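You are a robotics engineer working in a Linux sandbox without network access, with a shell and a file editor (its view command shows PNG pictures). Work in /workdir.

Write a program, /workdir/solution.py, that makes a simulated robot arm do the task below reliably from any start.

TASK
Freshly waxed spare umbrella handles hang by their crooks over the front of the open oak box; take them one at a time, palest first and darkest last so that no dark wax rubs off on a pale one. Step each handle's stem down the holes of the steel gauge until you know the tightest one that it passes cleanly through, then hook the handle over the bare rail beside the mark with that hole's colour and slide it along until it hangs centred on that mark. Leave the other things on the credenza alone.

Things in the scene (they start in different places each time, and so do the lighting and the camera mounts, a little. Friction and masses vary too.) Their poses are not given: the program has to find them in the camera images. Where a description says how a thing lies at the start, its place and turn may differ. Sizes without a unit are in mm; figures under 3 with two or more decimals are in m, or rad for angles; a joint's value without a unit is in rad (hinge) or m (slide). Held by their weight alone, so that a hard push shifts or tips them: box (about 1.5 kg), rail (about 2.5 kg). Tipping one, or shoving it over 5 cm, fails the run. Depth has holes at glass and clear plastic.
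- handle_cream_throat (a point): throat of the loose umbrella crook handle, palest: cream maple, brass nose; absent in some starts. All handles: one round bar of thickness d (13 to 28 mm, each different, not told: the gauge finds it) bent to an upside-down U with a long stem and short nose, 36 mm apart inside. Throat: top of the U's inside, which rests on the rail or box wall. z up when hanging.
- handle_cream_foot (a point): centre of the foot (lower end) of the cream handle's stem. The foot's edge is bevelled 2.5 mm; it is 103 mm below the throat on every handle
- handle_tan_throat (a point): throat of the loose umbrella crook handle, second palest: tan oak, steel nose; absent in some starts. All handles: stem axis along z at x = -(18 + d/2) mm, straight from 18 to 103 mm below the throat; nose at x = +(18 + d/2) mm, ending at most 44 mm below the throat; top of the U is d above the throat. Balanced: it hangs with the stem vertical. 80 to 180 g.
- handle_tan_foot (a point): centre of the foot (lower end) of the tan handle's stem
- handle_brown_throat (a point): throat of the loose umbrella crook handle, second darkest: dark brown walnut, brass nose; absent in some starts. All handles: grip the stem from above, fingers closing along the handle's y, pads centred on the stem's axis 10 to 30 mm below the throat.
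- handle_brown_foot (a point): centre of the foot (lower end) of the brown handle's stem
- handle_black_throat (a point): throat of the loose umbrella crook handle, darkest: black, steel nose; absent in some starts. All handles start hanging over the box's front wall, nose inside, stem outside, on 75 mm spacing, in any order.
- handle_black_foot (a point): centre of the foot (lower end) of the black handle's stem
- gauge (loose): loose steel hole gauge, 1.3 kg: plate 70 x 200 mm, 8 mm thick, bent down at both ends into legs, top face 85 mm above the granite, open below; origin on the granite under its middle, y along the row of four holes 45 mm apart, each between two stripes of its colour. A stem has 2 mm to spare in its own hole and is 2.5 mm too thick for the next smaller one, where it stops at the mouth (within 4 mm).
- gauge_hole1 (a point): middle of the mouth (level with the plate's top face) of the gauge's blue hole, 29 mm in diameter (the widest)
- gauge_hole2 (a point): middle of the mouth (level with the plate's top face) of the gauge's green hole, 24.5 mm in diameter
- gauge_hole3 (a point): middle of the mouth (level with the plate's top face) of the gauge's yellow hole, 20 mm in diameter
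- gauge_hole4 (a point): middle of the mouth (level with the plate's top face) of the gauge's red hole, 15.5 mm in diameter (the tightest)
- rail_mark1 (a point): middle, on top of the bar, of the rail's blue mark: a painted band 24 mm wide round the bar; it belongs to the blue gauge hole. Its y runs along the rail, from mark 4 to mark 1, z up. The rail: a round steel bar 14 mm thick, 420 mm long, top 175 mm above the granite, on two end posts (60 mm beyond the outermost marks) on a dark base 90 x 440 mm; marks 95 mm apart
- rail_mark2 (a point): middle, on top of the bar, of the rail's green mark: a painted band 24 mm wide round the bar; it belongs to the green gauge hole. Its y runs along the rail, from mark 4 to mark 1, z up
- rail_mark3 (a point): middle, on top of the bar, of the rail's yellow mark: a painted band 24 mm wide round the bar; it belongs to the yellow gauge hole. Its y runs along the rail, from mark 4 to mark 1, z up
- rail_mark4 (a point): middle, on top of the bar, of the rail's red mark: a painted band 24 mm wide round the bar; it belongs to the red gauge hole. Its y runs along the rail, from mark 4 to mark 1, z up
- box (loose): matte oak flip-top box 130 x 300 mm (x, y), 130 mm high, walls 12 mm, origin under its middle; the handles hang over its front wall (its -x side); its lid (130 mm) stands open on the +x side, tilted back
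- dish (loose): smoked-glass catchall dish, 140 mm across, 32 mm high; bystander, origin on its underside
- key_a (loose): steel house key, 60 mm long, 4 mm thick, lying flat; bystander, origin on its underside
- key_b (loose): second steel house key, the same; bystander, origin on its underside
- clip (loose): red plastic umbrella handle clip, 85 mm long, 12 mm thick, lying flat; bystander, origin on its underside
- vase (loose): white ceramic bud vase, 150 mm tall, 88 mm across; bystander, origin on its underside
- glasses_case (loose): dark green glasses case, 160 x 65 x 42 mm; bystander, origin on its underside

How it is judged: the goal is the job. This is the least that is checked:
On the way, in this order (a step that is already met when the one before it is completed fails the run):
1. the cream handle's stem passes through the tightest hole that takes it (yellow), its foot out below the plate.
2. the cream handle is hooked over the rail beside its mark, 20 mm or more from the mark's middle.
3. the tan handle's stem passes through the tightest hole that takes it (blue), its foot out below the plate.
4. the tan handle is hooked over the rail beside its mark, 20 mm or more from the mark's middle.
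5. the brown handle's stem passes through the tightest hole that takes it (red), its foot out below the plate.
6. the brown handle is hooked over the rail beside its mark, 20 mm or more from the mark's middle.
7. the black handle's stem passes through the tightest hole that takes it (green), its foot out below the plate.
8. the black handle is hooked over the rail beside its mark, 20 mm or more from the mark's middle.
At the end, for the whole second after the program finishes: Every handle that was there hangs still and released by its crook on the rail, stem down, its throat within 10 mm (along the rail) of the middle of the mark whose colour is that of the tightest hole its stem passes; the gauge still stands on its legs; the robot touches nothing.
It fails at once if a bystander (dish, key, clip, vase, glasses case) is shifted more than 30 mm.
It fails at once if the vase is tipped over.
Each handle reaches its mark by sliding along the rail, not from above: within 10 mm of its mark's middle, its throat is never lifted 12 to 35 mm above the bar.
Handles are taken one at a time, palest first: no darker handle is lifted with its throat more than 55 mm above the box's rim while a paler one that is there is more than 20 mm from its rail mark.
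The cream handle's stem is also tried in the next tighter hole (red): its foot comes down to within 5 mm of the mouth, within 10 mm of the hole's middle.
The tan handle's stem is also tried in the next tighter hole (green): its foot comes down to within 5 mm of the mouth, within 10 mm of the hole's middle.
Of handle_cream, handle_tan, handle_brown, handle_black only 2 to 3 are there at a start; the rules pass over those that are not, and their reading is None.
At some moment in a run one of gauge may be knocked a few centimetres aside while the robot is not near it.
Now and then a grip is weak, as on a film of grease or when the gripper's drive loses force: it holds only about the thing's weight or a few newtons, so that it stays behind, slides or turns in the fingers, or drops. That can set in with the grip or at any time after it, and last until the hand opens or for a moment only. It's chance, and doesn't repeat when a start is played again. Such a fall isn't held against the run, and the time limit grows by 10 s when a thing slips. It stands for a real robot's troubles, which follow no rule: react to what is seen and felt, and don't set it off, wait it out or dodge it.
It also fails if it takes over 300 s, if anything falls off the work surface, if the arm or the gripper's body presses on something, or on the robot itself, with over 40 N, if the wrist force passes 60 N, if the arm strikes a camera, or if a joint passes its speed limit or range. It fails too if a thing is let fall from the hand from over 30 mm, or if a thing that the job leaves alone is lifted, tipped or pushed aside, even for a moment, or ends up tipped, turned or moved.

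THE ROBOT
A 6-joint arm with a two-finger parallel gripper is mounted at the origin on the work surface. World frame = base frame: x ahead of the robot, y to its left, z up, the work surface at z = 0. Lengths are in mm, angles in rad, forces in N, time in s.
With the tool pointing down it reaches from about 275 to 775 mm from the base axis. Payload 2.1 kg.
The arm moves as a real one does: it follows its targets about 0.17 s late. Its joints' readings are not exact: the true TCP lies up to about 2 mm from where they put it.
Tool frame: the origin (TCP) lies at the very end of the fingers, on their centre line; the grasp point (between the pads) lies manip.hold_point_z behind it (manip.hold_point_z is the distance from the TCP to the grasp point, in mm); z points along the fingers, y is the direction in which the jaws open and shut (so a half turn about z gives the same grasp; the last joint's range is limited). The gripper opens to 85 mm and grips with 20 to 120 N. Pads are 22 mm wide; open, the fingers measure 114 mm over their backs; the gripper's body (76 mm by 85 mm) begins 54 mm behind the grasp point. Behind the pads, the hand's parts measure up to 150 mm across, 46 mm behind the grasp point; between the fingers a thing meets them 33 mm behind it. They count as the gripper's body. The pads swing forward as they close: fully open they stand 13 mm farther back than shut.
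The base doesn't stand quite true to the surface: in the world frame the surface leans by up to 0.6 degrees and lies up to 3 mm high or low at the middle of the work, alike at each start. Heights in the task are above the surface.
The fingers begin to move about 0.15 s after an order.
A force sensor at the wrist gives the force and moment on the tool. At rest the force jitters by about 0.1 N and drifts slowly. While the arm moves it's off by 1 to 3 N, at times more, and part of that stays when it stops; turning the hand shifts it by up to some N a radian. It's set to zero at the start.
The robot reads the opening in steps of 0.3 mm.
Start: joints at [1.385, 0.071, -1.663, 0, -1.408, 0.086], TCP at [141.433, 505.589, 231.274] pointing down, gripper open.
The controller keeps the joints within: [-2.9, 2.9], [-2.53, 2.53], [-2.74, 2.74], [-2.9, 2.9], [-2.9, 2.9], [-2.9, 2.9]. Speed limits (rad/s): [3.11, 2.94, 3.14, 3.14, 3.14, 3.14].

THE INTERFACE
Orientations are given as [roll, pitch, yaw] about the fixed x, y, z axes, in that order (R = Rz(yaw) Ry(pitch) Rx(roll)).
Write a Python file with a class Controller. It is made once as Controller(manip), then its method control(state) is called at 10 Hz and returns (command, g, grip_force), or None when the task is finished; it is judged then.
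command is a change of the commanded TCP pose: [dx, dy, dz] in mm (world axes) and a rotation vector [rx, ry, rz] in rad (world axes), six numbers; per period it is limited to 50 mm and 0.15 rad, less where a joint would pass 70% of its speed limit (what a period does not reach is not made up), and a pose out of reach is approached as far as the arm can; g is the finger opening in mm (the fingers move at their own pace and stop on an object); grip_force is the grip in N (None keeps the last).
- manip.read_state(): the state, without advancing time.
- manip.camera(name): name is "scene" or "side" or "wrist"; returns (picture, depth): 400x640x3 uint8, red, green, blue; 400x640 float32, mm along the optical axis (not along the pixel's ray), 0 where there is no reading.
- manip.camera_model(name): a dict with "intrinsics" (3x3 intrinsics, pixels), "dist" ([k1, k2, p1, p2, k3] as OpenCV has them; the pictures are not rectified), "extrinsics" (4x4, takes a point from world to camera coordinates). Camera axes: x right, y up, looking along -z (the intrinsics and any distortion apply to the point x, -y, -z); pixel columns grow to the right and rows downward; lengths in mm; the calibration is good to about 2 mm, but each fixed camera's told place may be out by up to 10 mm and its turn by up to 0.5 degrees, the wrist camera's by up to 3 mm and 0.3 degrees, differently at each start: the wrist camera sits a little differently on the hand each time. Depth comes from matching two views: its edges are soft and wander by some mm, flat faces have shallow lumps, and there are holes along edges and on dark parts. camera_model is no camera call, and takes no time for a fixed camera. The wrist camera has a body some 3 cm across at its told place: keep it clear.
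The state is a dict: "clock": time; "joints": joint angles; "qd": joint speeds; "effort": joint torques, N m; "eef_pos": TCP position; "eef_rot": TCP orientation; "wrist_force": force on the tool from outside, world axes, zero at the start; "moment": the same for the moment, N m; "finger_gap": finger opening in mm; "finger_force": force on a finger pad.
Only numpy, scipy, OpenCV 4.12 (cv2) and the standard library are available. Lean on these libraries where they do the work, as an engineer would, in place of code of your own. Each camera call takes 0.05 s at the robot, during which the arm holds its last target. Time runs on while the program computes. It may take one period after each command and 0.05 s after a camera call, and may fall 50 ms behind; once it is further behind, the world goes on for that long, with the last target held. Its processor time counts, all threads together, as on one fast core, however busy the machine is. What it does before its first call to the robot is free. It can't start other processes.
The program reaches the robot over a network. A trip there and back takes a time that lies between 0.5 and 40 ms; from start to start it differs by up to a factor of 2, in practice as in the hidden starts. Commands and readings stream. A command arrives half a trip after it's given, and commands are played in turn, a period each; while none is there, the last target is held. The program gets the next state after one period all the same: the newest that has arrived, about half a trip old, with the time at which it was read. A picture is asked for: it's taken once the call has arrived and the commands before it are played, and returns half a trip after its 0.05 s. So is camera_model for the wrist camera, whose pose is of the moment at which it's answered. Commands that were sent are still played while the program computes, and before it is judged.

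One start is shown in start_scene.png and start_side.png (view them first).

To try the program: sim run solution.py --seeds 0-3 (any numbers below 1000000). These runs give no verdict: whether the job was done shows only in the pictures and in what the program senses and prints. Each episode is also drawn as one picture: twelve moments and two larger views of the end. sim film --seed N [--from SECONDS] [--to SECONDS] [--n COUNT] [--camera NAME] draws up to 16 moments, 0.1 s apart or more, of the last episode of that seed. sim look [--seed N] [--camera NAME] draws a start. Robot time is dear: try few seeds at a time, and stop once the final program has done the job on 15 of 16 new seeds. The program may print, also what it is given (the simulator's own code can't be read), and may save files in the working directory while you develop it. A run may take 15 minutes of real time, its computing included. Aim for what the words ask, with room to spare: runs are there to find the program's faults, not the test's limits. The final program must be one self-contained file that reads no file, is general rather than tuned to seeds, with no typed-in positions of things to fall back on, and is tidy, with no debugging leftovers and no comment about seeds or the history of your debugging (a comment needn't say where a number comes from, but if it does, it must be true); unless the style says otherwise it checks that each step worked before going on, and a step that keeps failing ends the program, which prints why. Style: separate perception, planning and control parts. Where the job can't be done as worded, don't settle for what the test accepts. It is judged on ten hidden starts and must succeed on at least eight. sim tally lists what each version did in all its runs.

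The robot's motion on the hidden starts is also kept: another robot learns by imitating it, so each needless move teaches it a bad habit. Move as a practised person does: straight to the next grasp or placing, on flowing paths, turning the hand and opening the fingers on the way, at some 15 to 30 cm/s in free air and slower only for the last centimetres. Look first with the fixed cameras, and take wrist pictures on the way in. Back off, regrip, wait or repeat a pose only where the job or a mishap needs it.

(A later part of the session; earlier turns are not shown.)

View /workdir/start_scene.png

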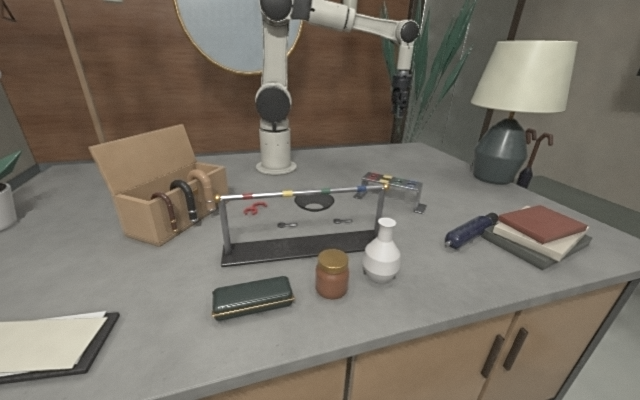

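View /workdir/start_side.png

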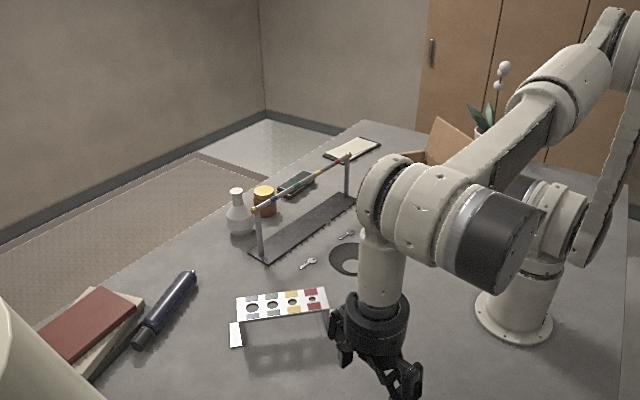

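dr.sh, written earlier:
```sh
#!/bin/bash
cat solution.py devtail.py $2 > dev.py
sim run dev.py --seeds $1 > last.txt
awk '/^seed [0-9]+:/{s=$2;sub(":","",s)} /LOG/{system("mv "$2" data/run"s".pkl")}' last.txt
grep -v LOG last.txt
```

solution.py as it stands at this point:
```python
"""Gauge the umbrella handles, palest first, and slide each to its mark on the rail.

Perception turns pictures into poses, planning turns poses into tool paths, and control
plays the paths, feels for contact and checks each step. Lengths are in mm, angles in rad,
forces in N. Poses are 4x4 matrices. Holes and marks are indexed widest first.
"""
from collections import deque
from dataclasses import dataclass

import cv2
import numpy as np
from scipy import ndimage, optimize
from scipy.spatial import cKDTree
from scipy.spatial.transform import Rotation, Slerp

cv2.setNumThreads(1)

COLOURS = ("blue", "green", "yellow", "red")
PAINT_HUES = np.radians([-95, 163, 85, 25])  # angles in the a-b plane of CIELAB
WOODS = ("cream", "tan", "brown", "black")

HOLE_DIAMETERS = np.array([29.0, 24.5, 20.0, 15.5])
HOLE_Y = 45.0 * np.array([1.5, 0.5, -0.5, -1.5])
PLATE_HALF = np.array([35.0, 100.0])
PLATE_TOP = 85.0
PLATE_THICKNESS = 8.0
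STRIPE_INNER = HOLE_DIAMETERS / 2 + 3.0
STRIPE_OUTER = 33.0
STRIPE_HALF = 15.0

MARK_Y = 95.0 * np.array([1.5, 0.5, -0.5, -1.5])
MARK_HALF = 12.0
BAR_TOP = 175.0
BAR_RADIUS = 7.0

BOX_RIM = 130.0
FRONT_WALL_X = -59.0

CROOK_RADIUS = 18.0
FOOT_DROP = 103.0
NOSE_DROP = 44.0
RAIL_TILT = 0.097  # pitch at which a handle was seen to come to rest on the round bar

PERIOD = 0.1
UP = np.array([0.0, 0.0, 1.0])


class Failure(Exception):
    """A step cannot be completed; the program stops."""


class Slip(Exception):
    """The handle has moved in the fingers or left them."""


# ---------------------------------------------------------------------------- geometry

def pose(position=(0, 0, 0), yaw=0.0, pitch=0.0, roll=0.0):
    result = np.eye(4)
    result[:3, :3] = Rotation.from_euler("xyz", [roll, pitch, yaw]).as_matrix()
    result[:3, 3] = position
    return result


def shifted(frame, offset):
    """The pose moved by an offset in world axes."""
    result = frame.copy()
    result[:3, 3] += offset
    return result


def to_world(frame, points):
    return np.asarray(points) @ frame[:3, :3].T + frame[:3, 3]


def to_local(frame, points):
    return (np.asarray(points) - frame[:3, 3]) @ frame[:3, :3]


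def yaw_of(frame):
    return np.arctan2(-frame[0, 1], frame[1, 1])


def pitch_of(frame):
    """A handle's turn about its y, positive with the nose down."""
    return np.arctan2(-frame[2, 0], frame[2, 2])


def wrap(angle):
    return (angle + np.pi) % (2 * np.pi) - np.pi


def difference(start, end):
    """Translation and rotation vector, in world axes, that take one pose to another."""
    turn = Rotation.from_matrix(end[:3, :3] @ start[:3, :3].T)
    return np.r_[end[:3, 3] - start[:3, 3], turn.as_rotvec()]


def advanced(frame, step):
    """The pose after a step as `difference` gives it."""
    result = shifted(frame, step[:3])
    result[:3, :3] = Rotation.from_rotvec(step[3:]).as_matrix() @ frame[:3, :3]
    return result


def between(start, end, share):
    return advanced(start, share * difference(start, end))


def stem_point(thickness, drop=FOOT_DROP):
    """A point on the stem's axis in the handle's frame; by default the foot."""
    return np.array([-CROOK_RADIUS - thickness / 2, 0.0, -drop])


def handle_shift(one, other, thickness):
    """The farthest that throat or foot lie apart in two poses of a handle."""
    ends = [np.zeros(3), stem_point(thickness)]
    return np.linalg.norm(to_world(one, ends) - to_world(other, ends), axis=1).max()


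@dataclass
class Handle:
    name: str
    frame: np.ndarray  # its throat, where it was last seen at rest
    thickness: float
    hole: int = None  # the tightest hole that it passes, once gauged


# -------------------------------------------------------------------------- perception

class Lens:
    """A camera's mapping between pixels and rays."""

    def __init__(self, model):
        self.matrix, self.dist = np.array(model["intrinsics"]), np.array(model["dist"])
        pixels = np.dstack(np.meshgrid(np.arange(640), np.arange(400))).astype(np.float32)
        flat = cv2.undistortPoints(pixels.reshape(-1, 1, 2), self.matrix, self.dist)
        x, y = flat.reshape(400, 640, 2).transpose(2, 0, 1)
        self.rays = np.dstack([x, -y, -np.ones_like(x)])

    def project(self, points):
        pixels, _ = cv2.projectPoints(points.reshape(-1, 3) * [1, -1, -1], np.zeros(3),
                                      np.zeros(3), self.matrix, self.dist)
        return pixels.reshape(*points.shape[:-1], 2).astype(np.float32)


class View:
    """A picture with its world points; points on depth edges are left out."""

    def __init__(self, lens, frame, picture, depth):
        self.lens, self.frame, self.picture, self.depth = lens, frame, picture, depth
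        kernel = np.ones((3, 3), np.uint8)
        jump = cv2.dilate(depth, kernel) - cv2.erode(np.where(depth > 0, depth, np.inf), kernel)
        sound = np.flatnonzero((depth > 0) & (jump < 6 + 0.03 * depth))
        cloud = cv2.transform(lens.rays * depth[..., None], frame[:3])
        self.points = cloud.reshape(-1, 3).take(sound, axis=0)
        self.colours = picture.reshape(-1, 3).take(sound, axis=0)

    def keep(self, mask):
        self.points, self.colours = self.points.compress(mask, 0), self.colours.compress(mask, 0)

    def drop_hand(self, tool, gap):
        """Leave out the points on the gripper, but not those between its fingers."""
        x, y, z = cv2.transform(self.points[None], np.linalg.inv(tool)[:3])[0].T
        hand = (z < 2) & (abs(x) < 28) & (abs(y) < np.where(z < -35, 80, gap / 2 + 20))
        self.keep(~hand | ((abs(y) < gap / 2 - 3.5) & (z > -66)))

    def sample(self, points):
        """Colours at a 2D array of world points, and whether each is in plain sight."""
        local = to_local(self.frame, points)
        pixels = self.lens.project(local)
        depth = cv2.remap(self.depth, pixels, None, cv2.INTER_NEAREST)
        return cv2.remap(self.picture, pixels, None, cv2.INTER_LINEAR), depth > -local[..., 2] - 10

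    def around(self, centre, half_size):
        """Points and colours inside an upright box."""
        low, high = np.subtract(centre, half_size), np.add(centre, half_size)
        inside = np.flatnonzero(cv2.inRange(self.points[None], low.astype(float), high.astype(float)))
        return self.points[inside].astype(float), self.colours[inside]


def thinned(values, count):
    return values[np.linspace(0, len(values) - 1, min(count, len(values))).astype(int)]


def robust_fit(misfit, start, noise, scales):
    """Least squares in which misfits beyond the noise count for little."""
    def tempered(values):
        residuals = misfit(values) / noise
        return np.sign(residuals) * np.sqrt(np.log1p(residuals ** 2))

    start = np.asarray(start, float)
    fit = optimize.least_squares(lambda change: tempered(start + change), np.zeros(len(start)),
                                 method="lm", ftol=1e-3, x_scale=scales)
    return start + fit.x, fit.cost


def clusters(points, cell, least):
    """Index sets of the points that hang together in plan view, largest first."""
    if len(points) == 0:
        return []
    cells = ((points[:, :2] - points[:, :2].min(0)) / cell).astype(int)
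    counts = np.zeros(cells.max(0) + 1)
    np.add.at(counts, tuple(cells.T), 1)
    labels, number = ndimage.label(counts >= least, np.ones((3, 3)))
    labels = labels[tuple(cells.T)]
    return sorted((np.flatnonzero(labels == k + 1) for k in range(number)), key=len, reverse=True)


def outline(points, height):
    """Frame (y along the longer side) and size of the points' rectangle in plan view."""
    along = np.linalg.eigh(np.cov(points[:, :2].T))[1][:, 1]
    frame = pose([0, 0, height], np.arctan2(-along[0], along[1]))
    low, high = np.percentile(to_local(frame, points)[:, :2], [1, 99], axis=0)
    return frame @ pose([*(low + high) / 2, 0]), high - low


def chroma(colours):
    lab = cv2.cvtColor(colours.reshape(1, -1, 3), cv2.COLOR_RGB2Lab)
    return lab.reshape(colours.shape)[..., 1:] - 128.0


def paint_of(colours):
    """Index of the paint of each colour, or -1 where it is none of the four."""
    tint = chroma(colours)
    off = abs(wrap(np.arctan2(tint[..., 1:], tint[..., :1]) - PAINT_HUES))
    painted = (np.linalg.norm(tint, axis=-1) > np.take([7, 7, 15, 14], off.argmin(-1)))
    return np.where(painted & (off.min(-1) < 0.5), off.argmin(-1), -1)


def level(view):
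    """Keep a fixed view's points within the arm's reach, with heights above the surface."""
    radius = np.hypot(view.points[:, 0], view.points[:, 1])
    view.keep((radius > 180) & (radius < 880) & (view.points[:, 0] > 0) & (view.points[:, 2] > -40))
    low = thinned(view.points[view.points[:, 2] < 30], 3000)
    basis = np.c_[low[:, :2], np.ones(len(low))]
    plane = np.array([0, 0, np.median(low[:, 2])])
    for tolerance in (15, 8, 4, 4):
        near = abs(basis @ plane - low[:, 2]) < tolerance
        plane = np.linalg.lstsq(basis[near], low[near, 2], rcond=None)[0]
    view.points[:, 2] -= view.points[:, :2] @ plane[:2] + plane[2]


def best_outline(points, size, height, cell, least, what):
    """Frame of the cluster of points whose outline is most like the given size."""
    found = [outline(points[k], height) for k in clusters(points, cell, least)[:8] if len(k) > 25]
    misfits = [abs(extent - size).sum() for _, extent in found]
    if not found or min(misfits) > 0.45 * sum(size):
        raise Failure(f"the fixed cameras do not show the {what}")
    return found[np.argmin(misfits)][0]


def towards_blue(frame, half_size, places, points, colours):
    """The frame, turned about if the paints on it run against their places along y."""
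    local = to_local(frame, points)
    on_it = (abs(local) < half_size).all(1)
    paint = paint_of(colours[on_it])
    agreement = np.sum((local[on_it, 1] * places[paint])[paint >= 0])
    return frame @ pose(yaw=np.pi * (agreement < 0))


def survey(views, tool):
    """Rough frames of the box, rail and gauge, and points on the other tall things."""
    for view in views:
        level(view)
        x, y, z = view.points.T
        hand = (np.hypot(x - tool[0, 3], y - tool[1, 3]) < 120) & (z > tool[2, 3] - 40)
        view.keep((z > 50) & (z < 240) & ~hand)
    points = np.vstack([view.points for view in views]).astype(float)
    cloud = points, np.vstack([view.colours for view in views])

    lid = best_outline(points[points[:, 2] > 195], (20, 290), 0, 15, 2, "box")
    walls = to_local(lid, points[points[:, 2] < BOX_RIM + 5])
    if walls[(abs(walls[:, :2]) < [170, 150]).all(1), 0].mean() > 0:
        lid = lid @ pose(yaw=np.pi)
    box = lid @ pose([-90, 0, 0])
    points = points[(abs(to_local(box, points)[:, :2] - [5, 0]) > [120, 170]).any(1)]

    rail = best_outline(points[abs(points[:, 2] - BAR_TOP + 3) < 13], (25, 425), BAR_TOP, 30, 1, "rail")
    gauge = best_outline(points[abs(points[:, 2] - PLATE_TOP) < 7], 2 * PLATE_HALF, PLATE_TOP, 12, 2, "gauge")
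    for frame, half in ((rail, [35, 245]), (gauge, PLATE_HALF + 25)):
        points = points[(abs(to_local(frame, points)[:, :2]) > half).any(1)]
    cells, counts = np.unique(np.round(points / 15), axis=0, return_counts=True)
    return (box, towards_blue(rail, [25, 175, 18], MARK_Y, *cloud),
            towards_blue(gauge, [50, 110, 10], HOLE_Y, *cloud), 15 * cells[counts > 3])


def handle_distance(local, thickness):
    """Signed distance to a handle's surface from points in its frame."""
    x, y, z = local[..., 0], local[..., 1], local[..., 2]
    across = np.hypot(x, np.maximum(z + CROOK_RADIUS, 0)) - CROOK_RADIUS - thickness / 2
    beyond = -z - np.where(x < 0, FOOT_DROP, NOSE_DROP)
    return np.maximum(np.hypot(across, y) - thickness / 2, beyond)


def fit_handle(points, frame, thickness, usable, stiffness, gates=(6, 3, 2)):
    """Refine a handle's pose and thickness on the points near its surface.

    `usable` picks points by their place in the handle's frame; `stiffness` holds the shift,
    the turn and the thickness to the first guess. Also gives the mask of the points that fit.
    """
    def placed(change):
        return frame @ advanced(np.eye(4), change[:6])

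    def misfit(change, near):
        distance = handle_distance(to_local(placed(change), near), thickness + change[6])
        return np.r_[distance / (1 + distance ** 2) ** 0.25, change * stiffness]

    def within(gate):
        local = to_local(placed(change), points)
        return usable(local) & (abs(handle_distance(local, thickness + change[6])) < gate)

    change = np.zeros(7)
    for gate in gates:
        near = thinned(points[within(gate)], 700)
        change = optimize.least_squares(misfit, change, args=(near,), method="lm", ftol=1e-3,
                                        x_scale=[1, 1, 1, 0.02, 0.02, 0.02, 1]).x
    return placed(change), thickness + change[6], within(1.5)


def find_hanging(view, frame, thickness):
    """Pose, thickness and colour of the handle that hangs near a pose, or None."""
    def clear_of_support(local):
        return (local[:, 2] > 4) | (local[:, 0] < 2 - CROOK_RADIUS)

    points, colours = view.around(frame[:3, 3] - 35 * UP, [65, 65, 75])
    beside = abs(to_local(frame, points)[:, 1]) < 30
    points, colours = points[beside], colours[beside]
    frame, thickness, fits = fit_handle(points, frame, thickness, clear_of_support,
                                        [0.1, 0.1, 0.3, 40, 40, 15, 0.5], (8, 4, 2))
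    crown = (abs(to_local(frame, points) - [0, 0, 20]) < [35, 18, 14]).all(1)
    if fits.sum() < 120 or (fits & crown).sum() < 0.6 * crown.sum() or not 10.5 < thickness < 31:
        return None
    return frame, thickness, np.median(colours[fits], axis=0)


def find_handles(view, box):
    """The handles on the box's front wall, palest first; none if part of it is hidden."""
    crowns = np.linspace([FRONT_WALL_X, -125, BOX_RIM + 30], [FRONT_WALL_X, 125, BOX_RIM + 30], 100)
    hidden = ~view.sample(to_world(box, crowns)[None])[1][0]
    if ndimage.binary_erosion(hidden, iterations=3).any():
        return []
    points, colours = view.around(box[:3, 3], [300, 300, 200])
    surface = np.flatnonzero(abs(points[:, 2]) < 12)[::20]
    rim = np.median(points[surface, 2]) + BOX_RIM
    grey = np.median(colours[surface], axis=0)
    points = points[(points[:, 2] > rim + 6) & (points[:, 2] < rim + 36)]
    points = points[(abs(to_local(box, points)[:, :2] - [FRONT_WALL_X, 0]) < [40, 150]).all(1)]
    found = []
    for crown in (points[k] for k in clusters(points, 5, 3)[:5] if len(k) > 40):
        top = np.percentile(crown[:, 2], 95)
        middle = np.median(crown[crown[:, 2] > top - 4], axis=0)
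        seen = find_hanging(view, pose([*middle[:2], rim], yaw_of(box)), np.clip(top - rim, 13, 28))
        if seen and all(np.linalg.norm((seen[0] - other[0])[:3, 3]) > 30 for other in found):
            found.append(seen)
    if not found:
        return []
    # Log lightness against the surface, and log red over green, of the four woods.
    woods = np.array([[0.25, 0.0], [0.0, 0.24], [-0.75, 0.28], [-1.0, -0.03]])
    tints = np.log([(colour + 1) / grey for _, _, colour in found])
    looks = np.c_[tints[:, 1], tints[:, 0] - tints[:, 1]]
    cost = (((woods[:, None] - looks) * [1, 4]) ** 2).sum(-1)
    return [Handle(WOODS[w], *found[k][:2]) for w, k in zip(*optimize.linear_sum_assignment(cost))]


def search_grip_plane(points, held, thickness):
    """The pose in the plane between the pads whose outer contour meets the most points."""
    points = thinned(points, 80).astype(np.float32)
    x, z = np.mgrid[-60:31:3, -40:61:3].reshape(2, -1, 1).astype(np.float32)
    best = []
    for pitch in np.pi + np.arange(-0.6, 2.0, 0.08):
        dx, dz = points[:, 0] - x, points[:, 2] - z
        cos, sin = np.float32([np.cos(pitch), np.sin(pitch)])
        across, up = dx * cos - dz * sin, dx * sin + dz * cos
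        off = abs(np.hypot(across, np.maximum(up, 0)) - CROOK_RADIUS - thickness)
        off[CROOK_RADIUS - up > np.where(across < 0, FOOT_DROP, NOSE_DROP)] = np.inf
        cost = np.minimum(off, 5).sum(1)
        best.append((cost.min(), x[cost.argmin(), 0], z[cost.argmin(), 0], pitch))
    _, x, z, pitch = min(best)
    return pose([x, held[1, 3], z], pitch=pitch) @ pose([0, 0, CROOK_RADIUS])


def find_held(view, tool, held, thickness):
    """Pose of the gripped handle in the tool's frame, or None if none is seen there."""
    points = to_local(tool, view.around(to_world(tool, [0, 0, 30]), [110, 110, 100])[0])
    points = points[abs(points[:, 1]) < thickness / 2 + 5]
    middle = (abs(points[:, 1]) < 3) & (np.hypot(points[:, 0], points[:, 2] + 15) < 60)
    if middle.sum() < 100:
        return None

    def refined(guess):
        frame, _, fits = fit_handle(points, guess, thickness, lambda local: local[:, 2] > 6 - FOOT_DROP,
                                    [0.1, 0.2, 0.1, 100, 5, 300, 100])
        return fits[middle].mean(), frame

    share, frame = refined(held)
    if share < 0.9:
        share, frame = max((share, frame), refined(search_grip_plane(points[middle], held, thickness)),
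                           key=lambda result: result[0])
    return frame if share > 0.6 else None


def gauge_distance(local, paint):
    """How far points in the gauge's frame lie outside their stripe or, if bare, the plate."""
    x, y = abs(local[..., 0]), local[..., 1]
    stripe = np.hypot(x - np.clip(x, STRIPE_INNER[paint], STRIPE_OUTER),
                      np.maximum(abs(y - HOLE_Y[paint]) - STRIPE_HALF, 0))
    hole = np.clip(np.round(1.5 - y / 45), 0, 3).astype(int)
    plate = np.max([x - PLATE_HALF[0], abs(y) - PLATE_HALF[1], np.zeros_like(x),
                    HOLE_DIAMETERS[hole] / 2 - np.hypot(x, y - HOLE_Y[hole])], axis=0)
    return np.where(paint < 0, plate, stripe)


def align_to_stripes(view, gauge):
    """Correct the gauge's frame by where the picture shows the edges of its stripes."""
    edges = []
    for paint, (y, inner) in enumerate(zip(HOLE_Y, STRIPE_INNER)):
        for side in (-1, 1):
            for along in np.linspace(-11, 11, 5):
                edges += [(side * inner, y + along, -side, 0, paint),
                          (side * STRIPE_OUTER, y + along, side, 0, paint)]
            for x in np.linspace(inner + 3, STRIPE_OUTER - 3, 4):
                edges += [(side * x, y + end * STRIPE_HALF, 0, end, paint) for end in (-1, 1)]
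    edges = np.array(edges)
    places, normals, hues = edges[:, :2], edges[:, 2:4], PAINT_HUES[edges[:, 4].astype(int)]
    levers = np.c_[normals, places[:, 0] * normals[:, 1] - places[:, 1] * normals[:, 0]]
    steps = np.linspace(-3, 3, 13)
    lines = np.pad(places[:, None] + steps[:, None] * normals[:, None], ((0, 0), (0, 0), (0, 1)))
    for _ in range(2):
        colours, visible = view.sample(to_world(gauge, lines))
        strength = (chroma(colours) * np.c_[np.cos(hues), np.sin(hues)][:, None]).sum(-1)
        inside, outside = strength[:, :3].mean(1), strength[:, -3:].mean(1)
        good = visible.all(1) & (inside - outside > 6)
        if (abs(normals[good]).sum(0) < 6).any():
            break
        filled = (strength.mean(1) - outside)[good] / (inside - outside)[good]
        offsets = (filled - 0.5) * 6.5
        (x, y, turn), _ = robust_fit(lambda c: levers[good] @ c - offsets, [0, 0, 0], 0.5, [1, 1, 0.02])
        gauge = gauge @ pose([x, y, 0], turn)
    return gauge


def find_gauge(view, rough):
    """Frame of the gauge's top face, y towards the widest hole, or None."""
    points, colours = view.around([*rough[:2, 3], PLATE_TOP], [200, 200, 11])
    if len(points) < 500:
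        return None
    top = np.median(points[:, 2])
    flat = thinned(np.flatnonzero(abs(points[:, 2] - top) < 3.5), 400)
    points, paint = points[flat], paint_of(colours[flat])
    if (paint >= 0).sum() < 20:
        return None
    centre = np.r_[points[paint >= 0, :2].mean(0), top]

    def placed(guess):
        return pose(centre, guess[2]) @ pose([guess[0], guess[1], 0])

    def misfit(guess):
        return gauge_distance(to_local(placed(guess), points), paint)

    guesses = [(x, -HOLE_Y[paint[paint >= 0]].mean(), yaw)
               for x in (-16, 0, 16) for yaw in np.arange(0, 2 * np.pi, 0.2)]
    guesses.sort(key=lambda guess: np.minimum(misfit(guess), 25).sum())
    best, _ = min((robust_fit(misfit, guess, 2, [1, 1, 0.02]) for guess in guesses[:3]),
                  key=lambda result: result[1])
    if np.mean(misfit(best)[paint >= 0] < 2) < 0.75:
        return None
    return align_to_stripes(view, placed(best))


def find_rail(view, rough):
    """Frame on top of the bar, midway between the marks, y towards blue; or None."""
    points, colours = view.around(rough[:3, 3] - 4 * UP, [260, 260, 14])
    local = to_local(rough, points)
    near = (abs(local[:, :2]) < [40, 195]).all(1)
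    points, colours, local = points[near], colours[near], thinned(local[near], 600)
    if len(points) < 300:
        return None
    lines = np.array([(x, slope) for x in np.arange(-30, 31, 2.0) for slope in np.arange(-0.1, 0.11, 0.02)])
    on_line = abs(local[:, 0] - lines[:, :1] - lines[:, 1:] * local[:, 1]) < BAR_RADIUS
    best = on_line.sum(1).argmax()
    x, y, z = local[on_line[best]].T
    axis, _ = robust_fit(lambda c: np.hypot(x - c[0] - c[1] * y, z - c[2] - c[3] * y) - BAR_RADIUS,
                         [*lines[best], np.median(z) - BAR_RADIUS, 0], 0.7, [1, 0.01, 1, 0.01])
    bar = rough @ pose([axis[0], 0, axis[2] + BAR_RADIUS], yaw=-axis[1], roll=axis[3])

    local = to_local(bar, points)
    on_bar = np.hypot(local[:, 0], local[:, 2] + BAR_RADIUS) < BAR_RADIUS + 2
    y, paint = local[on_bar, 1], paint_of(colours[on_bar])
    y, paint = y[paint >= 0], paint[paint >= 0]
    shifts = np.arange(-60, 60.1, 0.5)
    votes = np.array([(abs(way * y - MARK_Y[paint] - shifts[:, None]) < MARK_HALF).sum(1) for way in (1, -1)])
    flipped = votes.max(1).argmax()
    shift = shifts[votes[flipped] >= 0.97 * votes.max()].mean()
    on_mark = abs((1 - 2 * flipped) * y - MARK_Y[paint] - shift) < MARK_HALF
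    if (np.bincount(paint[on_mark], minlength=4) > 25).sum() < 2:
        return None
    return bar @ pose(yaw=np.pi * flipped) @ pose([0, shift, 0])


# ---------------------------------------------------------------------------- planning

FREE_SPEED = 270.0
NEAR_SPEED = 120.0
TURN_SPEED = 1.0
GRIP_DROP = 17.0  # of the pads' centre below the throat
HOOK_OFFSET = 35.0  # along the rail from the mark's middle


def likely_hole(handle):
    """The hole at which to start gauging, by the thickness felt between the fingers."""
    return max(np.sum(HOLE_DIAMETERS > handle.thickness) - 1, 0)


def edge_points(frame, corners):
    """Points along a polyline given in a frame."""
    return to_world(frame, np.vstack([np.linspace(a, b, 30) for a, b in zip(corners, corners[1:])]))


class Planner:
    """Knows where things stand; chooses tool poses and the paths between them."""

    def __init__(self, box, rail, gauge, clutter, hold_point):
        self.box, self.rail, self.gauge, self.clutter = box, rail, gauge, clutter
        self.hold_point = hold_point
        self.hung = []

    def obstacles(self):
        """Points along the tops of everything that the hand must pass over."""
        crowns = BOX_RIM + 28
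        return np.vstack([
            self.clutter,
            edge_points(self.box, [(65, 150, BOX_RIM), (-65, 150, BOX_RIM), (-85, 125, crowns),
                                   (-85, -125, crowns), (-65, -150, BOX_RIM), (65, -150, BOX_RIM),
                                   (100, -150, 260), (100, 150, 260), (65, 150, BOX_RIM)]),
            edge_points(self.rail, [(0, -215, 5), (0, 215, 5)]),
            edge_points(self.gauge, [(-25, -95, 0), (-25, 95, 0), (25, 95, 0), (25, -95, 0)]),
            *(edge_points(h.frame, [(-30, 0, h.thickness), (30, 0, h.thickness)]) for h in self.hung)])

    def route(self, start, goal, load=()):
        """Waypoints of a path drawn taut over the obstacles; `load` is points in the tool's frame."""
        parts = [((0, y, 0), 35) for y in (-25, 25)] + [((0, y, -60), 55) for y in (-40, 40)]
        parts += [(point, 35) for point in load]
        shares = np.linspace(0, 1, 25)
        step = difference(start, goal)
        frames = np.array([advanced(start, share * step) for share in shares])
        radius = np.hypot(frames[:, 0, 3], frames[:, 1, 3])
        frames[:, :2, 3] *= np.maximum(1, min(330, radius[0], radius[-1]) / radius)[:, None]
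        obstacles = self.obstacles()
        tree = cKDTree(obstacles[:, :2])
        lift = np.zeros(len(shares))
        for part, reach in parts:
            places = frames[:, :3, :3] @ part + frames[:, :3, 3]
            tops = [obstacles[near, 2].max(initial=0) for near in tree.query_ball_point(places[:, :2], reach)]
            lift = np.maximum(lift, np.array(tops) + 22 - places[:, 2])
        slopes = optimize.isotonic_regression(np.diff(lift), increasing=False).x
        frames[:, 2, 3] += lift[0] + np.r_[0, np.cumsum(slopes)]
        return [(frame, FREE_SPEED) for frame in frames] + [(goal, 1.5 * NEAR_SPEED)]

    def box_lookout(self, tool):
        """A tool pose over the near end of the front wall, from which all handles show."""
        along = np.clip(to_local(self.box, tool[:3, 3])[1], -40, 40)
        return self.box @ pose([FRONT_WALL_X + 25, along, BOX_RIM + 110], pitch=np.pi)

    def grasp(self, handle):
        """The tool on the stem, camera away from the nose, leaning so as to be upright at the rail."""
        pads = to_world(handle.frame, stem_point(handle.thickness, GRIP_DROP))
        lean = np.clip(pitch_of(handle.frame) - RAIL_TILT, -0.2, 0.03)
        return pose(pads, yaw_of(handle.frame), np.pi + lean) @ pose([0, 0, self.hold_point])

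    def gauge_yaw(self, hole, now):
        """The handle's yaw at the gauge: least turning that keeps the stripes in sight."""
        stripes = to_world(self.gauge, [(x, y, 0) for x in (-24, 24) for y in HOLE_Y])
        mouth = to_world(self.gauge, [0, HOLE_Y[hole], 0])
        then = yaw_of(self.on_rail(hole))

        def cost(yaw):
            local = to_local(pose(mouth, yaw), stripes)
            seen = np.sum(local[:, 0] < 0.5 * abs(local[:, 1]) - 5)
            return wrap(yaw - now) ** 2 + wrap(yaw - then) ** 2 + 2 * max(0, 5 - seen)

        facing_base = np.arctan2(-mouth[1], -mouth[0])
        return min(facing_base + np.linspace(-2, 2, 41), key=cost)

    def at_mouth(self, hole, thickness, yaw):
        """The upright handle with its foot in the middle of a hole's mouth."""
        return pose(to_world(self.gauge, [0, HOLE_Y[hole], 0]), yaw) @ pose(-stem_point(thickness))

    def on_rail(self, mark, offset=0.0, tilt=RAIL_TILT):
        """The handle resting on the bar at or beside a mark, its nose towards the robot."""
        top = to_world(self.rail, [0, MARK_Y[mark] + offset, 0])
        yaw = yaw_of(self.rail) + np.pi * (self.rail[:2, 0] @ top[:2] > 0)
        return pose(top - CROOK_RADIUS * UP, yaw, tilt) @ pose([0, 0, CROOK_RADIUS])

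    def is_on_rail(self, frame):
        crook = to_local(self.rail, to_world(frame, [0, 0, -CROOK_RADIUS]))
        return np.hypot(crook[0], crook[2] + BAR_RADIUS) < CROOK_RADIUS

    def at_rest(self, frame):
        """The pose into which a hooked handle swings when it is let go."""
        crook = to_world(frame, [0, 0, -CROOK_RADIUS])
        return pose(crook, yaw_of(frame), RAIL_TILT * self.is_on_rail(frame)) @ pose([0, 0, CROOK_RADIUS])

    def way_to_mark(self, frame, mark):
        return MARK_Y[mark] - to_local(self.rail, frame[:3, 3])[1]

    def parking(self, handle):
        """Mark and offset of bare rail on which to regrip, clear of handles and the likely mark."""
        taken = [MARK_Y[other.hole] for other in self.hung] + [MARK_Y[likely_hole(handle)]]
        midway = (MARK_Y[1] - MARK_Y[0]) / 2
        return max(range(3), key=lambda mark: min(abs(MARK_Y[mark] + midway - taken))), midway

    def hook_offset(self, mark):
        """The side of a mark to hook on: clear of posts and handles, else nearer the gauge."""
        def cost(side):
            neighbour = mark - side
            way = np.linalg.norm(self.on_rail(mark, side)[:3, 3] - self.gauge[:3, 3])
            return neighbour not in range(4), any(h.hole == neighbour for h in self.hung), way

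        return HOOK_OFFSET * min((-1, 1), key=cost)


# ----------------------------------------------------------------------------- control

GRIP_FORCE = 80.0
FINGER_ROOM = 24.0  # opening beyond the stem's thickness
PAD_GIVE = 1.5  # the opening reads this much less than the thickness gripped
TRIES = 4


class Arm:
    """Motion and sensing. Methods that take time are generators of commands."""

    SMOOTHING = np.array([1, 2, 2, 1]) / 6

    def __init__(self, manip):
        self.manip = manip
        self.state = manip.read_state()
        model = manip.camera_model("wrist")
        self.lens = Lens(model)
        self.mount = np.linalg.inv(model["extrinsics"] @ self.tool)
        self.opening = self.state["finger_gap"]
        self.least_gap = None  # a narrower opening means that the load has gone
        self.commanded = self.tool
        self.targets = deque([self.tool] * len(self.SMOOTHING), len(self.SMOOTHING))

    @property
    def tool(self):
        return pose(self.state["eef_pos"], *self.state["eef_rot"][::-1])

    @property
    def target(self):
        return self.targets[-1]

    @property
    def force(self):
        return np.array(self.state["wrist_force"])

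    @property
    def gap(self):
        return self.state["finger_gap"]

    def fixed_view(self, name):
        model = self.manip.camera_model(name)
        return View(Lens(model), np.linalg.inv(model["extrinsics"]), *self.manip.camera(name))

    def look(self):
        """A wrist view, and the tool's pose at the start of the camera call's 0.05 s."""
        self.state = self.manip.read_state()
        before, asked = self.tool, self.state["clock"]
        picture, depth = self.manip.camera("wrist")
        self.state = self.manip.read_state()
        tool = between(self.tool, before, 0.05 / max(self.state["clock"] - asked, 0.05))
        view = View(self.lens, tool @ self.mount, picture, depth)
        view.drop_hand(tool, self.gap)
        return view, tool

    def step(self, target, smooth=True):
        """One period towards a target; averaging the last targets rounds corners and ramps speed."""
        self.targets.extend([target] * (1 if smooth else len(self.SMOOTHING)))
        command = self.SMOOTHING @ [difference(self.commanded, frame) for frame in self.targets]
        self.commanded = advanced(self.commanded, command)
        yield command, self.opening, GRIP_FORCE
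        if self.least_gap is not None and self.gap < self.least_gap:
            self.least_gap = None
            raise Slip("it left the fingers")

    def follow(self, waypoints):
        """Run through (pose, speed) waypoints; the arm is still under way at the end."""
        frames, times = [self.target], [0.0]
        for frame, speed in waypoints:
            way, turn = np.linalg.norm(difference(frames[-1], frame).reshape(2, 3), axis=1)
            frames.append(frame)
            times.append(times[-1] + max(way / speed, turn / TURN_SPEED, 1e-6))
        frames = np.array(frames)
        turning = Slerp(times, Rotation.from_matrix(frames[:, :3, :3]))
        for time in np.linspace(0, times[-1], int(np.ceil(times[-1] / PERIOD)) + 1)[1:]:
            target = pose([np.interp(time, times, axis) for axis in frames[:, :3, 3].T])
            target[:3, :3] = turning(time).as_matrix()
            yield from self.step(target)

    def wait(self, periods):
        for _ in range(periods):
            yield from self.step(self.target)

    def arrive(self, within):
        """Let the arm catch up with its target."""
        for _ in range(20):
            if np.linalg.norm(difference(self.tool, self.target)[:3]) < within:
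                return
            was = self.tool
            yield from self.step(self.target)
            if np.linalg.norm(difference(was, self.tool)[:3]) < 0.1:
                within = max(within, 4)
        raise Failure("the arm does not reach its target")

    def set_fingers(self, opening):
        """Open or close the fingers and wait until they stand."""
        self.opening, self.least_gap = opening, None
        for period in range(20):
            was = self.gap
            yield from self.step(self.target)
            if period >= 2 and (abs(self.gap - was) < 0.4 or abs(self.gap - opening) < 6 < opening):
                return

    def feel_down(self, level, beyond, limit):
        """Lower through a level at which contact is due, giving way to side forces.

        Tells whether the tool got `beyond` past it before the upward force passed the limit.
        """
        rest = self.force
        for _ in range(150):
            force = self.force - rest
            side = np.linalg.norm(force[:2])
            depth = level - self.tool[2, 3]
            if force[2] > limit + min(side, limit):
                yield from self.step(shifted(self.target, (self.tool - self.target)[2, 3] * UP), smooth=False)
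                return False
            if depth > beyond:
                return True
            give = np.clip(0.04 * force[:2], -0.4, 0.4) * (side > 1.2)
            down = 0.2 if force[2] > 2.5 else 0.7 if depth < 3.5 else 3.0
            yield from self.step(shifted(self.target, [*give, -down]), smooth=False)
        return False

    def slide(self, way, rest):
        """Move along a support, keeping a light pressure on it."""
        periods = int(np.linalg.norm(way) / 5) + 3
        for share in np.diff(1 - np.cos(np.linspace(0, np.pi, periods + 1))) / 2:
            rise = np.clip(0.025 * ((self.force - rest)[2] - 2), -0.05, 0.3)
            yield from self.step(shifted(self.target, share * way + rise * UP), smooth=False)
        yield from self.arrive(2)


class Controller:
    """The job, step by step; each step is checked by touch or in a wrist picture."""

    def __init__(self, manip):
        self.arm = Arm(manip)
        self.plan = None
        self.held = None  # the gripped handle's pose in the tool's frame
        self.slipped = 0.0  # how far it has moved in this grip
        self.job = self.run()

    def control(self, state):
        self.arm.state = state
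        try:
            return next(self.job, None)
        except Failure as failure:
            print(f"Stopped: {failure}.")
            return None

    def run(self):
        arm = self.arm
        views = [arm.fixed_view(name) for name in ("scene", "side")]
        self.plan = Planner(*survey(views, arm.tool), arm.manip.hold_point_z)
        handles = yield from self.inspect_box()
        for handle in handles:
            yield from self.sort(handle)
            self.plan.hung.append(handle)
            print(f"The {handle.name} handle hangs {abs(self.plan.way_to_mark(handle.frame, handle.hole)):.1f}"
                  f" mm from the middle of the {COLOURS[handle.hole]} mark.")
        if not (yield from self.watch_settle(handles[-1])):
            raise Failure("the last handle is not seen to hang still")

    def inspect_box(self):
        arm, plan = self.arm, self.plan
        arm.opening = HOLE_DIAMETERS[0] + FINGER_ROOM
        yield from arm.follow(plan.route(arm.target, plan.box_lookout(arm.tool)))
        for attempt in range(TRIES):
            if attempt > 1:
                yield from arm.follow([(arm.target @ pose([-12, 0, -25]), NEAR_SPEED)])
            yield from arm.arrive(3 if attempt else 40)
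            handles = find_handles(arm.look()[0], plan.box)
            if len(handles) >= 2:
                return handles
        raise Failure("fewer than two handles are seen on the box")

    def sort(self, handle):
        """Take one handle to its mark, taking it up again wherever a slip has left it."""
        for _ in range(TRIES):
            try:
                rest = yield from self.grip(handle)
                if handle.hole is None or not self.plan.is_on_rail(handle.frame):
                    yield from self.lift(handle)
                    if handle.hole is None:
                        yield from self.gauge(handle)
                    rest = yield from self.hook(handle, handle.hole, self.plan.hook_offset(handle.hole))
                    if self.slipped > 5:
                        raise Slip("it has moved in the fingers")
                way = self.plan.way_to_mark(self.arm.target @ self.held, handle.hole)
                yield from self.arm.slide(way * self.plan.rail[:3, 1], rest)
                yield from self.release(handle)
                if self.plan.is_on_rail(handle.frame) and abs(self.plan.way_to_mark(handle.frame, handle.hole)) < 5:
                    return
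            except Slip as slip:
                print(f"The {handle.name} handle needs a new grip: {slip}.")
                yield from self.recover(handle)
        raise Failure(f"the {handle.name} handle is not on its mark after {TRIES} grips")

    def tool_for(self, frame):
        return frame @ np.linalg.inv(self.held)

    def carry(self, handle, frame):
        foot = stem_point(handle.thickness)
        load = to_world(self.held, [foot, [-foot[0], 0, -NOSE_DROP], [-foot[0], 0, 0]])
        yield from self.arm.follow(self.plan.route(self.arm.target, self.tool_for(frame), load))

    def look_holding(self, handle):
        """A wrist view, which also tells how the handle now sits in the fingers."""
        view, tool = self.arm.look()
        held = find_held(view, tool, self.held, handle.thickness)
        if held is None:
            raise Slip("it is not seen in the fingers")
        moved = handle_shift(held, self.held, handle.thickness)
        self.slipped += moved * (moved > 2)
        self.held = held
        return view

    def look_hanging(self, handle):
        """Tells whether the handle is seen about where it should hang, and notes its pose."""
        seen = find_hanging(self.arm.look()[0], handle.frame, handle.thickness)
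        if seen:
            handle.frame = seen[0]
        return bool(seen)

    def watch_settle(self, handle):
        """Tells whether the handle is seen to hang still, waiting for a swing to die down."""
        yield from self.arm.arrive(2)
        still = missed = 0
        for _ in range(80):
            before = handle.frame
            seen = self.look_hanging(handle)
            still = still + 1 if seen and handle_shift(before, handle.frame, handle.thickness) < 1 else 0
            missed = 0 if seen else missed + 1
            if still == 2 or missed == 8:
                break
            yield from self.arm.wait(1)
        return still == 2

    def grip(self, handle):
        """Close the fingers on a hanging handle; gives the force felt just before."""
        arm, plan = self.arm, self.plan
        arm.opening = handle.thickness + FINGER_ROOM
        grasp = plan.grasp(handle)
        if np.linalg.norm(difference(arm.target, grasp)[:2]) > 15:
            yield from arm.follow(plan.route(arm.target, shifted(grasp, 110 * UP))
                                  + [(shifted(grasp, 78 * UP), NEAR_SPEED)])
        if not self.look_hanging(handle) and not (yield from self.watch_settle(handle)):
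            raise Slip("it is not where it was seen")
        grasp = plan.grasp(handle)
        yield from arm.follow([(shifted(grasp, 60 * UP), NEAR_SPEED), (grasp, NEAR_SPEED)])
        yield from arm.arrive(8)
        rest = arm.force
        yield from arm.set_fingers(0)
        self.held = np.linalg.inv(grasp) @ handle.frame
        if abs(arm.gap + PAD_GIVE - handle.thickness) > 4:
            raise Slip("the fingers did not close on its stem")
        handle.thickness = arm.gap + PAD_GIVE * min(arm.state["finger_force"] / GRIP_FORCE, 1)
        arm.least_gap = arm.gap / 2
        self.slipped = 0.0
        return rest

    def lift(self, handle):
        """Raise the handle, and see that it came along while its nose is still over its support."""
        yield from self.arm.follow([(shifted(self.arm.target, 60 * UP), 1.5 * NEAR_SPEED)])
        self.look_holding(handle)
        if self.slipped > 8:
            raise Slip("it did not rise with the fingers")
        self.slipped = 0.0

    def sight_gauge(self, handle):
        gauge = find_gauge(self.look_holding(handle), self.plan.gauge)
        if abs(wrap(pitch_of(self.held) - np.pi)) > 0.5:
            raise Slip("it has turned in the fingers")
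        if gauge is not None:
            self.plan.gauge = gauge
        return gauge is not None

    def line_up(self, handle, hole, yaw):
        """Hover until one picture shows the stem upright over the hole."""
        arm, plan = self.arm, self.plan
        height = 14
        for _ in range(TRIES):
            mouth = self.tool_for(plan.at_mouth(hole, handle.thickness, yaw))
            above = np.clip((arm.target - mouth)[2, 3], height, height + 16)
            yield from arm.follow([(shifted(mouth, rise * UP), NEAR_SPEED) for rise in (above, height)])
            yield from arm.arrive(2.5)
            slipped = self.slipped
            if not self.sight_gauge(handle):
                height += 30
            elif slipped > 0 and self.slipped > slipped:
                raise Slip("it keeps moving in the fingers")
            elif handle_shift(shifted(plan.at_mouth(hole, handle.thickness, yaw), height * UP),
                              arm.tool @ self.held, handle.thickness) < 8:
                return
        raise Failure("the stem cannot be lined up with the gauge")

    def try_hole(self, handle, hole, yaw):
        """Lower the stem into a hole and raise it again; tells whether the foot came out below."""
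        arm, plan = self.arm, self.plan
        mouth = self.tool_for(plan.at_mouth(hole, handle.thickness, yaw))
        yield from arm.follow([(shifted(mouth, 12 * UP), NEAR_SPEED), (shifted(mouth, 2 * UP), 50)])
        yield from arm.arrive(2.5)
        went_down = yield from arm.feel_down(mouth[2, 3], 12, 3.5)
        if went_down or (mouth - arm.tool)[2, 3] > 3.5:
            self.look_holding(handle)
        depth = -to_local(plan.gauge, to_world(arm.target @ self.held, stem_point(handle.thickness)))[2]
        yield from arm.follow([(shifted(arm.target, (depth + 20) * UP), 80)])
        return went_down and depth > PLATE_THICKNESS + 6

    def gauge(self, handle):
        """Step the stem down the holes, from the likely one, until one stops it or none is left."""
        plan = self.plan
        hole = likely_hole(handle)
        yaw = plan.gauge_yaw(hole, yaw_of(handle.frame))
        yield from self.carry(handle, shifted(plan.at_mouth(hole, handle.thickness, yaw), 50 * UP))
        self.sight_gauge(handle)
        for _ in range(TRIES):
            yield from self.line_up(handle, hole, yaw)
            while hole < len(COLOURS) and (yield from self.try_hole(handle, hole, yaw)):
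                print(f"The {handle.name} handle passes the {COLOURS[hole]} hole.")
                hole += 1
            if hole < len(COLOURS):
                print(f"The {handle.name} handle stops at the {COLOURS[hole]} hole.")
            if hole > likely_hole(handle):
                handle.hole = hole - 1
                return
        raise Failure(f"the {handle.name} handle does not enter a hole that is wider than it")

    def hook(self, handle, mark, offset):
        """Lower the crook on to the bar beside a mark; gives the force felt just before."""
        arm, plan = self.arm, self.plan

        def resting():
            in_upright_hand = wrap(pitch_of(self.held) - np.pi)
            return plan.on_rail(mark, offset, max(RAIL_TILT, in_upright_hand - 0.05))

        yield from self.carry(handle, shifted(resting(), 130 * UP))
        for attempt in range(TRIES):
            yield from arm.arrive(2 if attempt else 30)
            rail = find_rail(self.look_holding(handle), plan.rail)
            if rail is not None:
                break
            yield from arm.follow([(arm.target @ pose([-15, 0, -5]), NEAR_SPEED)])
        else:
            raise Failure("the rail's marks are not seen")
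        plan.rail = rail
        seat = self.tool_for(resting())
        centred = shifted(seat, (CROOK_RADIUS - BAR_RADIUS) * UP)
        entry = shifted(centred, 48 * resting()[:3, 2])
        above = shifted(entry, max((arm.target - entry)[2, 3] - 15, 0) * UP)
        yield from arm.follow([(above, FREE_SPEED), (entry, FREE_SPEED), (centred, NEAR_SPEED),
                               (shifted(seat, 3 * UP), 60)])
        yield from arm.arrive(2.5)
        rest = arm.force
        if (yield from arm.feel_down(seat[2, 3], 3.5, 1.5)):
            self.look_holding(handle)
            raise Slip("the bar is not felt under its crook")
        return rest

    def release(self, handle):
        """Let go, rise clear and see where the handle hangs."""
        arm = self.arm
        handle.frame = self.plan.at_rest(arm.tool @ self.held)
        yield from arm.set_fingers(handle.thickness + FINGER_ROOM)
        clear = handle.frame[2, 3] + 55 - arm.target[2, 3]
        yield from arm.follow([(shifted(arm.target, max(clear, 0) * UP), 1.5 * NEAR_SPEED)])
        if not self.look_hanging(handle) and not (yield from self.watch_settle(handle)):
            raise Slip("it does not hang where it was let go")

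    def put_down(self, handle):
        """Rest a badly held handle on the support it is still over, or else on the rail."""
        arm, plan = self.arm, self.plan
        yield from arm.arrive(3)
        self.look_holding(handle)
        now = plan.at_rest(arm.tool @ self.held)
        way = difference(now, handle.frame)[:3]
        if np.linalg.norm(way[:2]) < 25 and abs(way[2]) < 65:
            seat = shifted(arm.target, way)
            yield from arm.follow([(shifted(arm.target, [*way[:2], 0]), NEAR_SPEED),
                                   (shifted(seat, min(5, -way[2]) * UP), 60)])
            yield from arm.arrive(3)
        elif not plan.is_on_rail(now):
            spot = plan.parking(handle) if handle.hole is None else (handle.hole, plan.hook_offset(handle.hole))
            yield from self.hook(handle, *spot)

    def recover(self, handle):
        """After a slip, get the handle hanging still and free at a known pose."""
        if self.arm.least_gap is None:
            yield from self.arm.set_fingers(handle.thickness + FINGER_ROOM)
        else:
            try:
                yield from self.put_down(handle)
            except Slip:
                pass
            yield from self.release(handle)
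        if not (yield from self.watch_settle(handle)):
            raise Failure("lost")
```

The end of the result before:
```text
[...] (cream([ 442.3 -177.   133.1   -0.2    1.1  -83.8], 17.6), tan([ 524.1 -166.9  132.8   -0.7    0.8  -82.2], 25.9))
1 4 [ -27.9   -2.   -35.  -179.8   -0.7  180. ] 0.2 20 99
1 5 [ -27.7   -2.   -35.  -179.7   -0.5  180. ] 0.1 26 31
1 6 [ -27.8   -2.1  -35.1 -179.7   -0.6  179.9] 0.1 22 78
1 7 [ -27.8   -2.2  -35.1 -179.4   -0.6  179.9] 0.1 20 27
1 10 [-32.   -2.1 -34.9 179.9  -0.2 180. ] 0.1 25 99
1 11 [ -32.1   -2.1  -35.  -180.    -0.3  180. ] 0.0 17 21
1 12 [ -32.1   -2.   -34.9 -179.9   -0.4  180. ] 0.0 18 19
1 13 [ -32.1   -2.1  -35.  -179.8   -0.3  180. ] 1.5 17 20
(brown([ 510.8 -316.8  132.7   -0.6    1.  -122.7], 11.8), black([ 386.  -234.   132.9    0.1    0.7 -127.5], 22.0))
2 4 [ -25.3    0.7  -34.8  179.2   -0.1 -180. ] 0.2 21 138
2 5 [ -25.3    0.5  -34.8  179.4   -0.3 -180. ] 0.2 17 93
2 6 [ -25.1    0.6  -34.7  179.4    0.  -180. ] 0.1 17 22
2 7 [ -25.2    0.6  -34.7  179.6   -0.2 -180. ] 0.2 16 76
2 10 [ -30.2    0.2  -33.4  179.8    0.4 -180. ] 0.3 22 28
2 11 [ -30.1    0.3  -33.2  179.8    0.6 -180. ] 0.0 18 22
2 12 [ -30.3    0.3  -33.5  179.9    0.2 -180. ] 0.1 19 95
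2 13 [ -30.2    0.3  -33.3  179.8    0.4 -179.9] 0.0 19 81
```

```bash
cd /workdir; sed -n '1,9p' ed1.py > edh.py; cat edh.py - > ed2.py <<'E'
rep("share < 0.9:","share < 0.97:")
cut("    def try_hole","    def hook(",'''    def try_hole(self, handle, hole, yaw):
        """Lower the stem into a hole and raise it again; tells whether it passes, stops or misses."""
        arm, plan = self.arm, self.plan
        mouth = self.tool_for(plan.at_mouth(hole, handle.thickness, yaw))
        yield from arm.follow([(shifted(mouth, 12 * UP), NEAR_SPEED), (shifted(mouth, 2 * UP), 50)])
        yield from arm.arrive(2.5)
        unhindered = yield from arm.feel_down(mouth[2, 3], 12, 3.5)
        self.look_holding(handle)
        foot = to_world(arm.target @ self.held, stem_point(handle.thickness))
        x, y, z = to_local(plan.gauge, foot) - [0, HOLE_Y[hole], 0]
        yield from arm.follow([(shifted(arm.target, (20 - z) * UP), 80)])
        if np.hypot(x, y) > 4:
            return "misses"
        if unhindered and z < -PLATE_THICKNESS - 6:
            return "passes"
        return "stops at" if abs(z) < 4 else "misses"

    def gauge(self, handle):
        """Step the stem down the holes, from the likely one, until one stops it or none is left."""
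        plan = self.plan
        hole = first = likely_hole(handle)
        yaw = plan.gauge_yaw(hole, yaw_of(handle.frame))
        yield from self.carry(handle, shifted(plan.at_mouth(hole, handle.thickness, yaw), 50 * UP))
        self.sight_gauge(handle)
        for _ in range(TRIES):
            yield from self.line_up(handle, hole, yaw)
            outcome = "passes"
            while outcome == "passes" and hole < len(COLOURS):
                outcome = yield from self.try_hole(handle, hole, yaw)
                print(f"The {handle.name} handle {outcome} the {COLOURS[hole]} hole.")
                hole += outcome == "passes"
            if outcome != "misses" and hole > first:
                handle.hole = hole - 1
                return
            if self.slipped:
                raise Slip("it gives way in the fingers")
        raise Failure(f"the gauge gives no clear answer for the {handle.name} handle")

''')
open('solution.py','w').write(s)
E
python3 ed2.py; time ./dr.sh 5-12
```

```text
seed 5: ran (44.58 s, 0.13 s of it while the program computed)
  peaks (forces smoothed over 0.04 s; joint_speed as a share of its limit): {'wrist_N': 9.95, 'joint_speed': 0.26}
  printed:
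    The cream handle passes the yellow hole.
    The cream handle stops at the red hole.
    The cream handle hangs 1.3 mm from the middle of the yellow mark.
    The tan handle passes the blue hole.
    The tan handle stops at the green hole.
    The tan handle needs a new grip: it has moved in the fingers.
    The tan handle hangs 0.3 mm from the middle of the blue mark.
seed 6: ran (62.13 s, 0.25 s of it while the program computed)
  peaks (forces smoothed over 0.04 s; joint_speed as a share of its limit): {'wrist_N': 8.43, 'joint_speed': 0.4}
  printed:
    The cream handle passes the yellow hole.
    The cream handle stops at the red hole.
    The cream handle needs a new grip: it has moved in the fingers.
    The cream handle hangs 0.1 mm from the middle of the yellow mark.
    The brown handle passes the red hole.
    The brown handle hangs 2.4 mm from the middle of the red mark.
    The black handle passes the green hole.
    The black handle stops at the yellow hole.
    The black handle hangs 1.3 mm from the middle of the green mark.
seed 7: ran (60.76 s, 0.3 s of it while the program computed)
  peaks (forces smoothed over 0.04 s; joint_speed as a share of its limit): {'wrist_N': 8.33, 'joint_speed': 0.36}
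  printed:
    The cream handle passes the yellow hole.
    The cream handle stops at the red hole.
    The cream handle hangs 0.4 mm from the middle of the yellow mark.
    The tan handle passes the blue hole.
    The tan handle stops at the green hole.
    The tan handle hangs 0.3 mm from the middle of the blue mark.
    The black handle passes the green hole.
    The black handle stops at the yellow hole.
    The black handle hangs 0.1 mm from the middle of the green mark.
seed 8: ran (40.52 s, 0.28 s of it while the program computed)
  peaks (forces smoothed over 0.04 s; joint_speed as a share of its limit): {'wrist_N': 9.37, 'joint_speed': 0.36}
  printed:
    The cream handle passes the yellow hole.
    The cream handle stops at the red hole.
    The cream handle hangs 0.1 mm from the middle of the yellow mark.
    The tan handle passes the blue hole.
    The tan handle stops at the green hole.
    The tan handle hangs 0.8 mm from the middle of the blue mark.
seed 9: ran (56.19 s, 0.19 s of it while the program computed)
  peaks (forces smoothed over 0.04 s; joint_speed as a share of its limit): {'wrist_N': 7.72, 'joint_speed': 0.37}
  printed:
    The tan handle passes the blue hole.
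    The tan handle stops at the green hole.
    The tan handle hangs 0.5 mm from the middle of the blue mark.
    The brown handle passes the red hole.
    The brown handle hangs 0.8 mm from the middle of the red mark.
    The black handle passes the green hole.
    The black handle stops at the yellow hole.
    The black handle hangs 0.7 mm from the middle of the green mark.
seed 10: ran (56.66 s, 0.19 s of it while the program computed)
  peaks (forces smoothed over 0.04 s; joint_speed as a share of its limit): {'wrist_N': 8.81, 'joint_speed': 0.37}
  printed:
    The tan handle passes the blue hole.
    The tan handle stops at the green hole.
    The tan handle hangs 1.5 mm from the middle of the blue mark.
    The brown handle passes the red hole.
    The brown handle hangs 1.5 mm from the middle of the red mark.
    The black handle passes the green hole.
    The black handle stops at the yellow hole.
    The black handle hangs 1.4 mm from the middle of the green mark.
seed 11: ran (36.06 s, 0.14 s of it while the program computed)
  peaks (forces smoothed over 0.04 s; joint_speed as a share of its limit): {'wrist_N': 8.69, 'joint_speed': 0.3}
  printed:
    The brown handle passes the red hole.
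    The brown handle hangs 0.8 mm from the middle of the red mark.
    The black handle passes the green hole.
    The black handle stops at the yellow hole.
    The black handle hangs 0.9 mm from the middle of the green mark.
seed 12: ran (58.71 s, 0.11 s of it while the program computed)
  peaks (forces smoothed over 0.04 s; joint_speed as a share of its limit): {'wrist_N': 9.83, 'joint_speed': 0.39}
  printed:
    The tan handle passes the blue hole.
    The tan handle stops at the green hole.
    The tan handle hangs 0.0 mm from the middle of the blue mark.
    The brown handle passes the red hole.
    The brown handle hangs 0.5 mm from the middle of the red mark.
    The black handle passes the green hole.
    The black handle stops at the yellow hole.
    The black handle hangs 0.8 mm from the middle of the green mark.
seed 5 drawn, picture: /workdir/pics/film_22_5.png
seed 6 drawn, picture: /workdir/pics/film_22_6.png
seed 7 drawn, picture: /workdir/pics/film_22_7.png
seed 8 drawn, picture: /workdir/pics/film_22_8.png
seed 9 drawn, picture: /workdir/pics/film_22_9.png
seed 10 drawn, picture: /workdir/pics/film_22_10.png
seed 11 drawn, picture: /workdir/pics/film_22_11.png
seed 12 drawn, picture: /workdir/pics/film_22_12.png
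8 run

real	6m9.926s
user	0m0.097s
sys	0m0.045s
```

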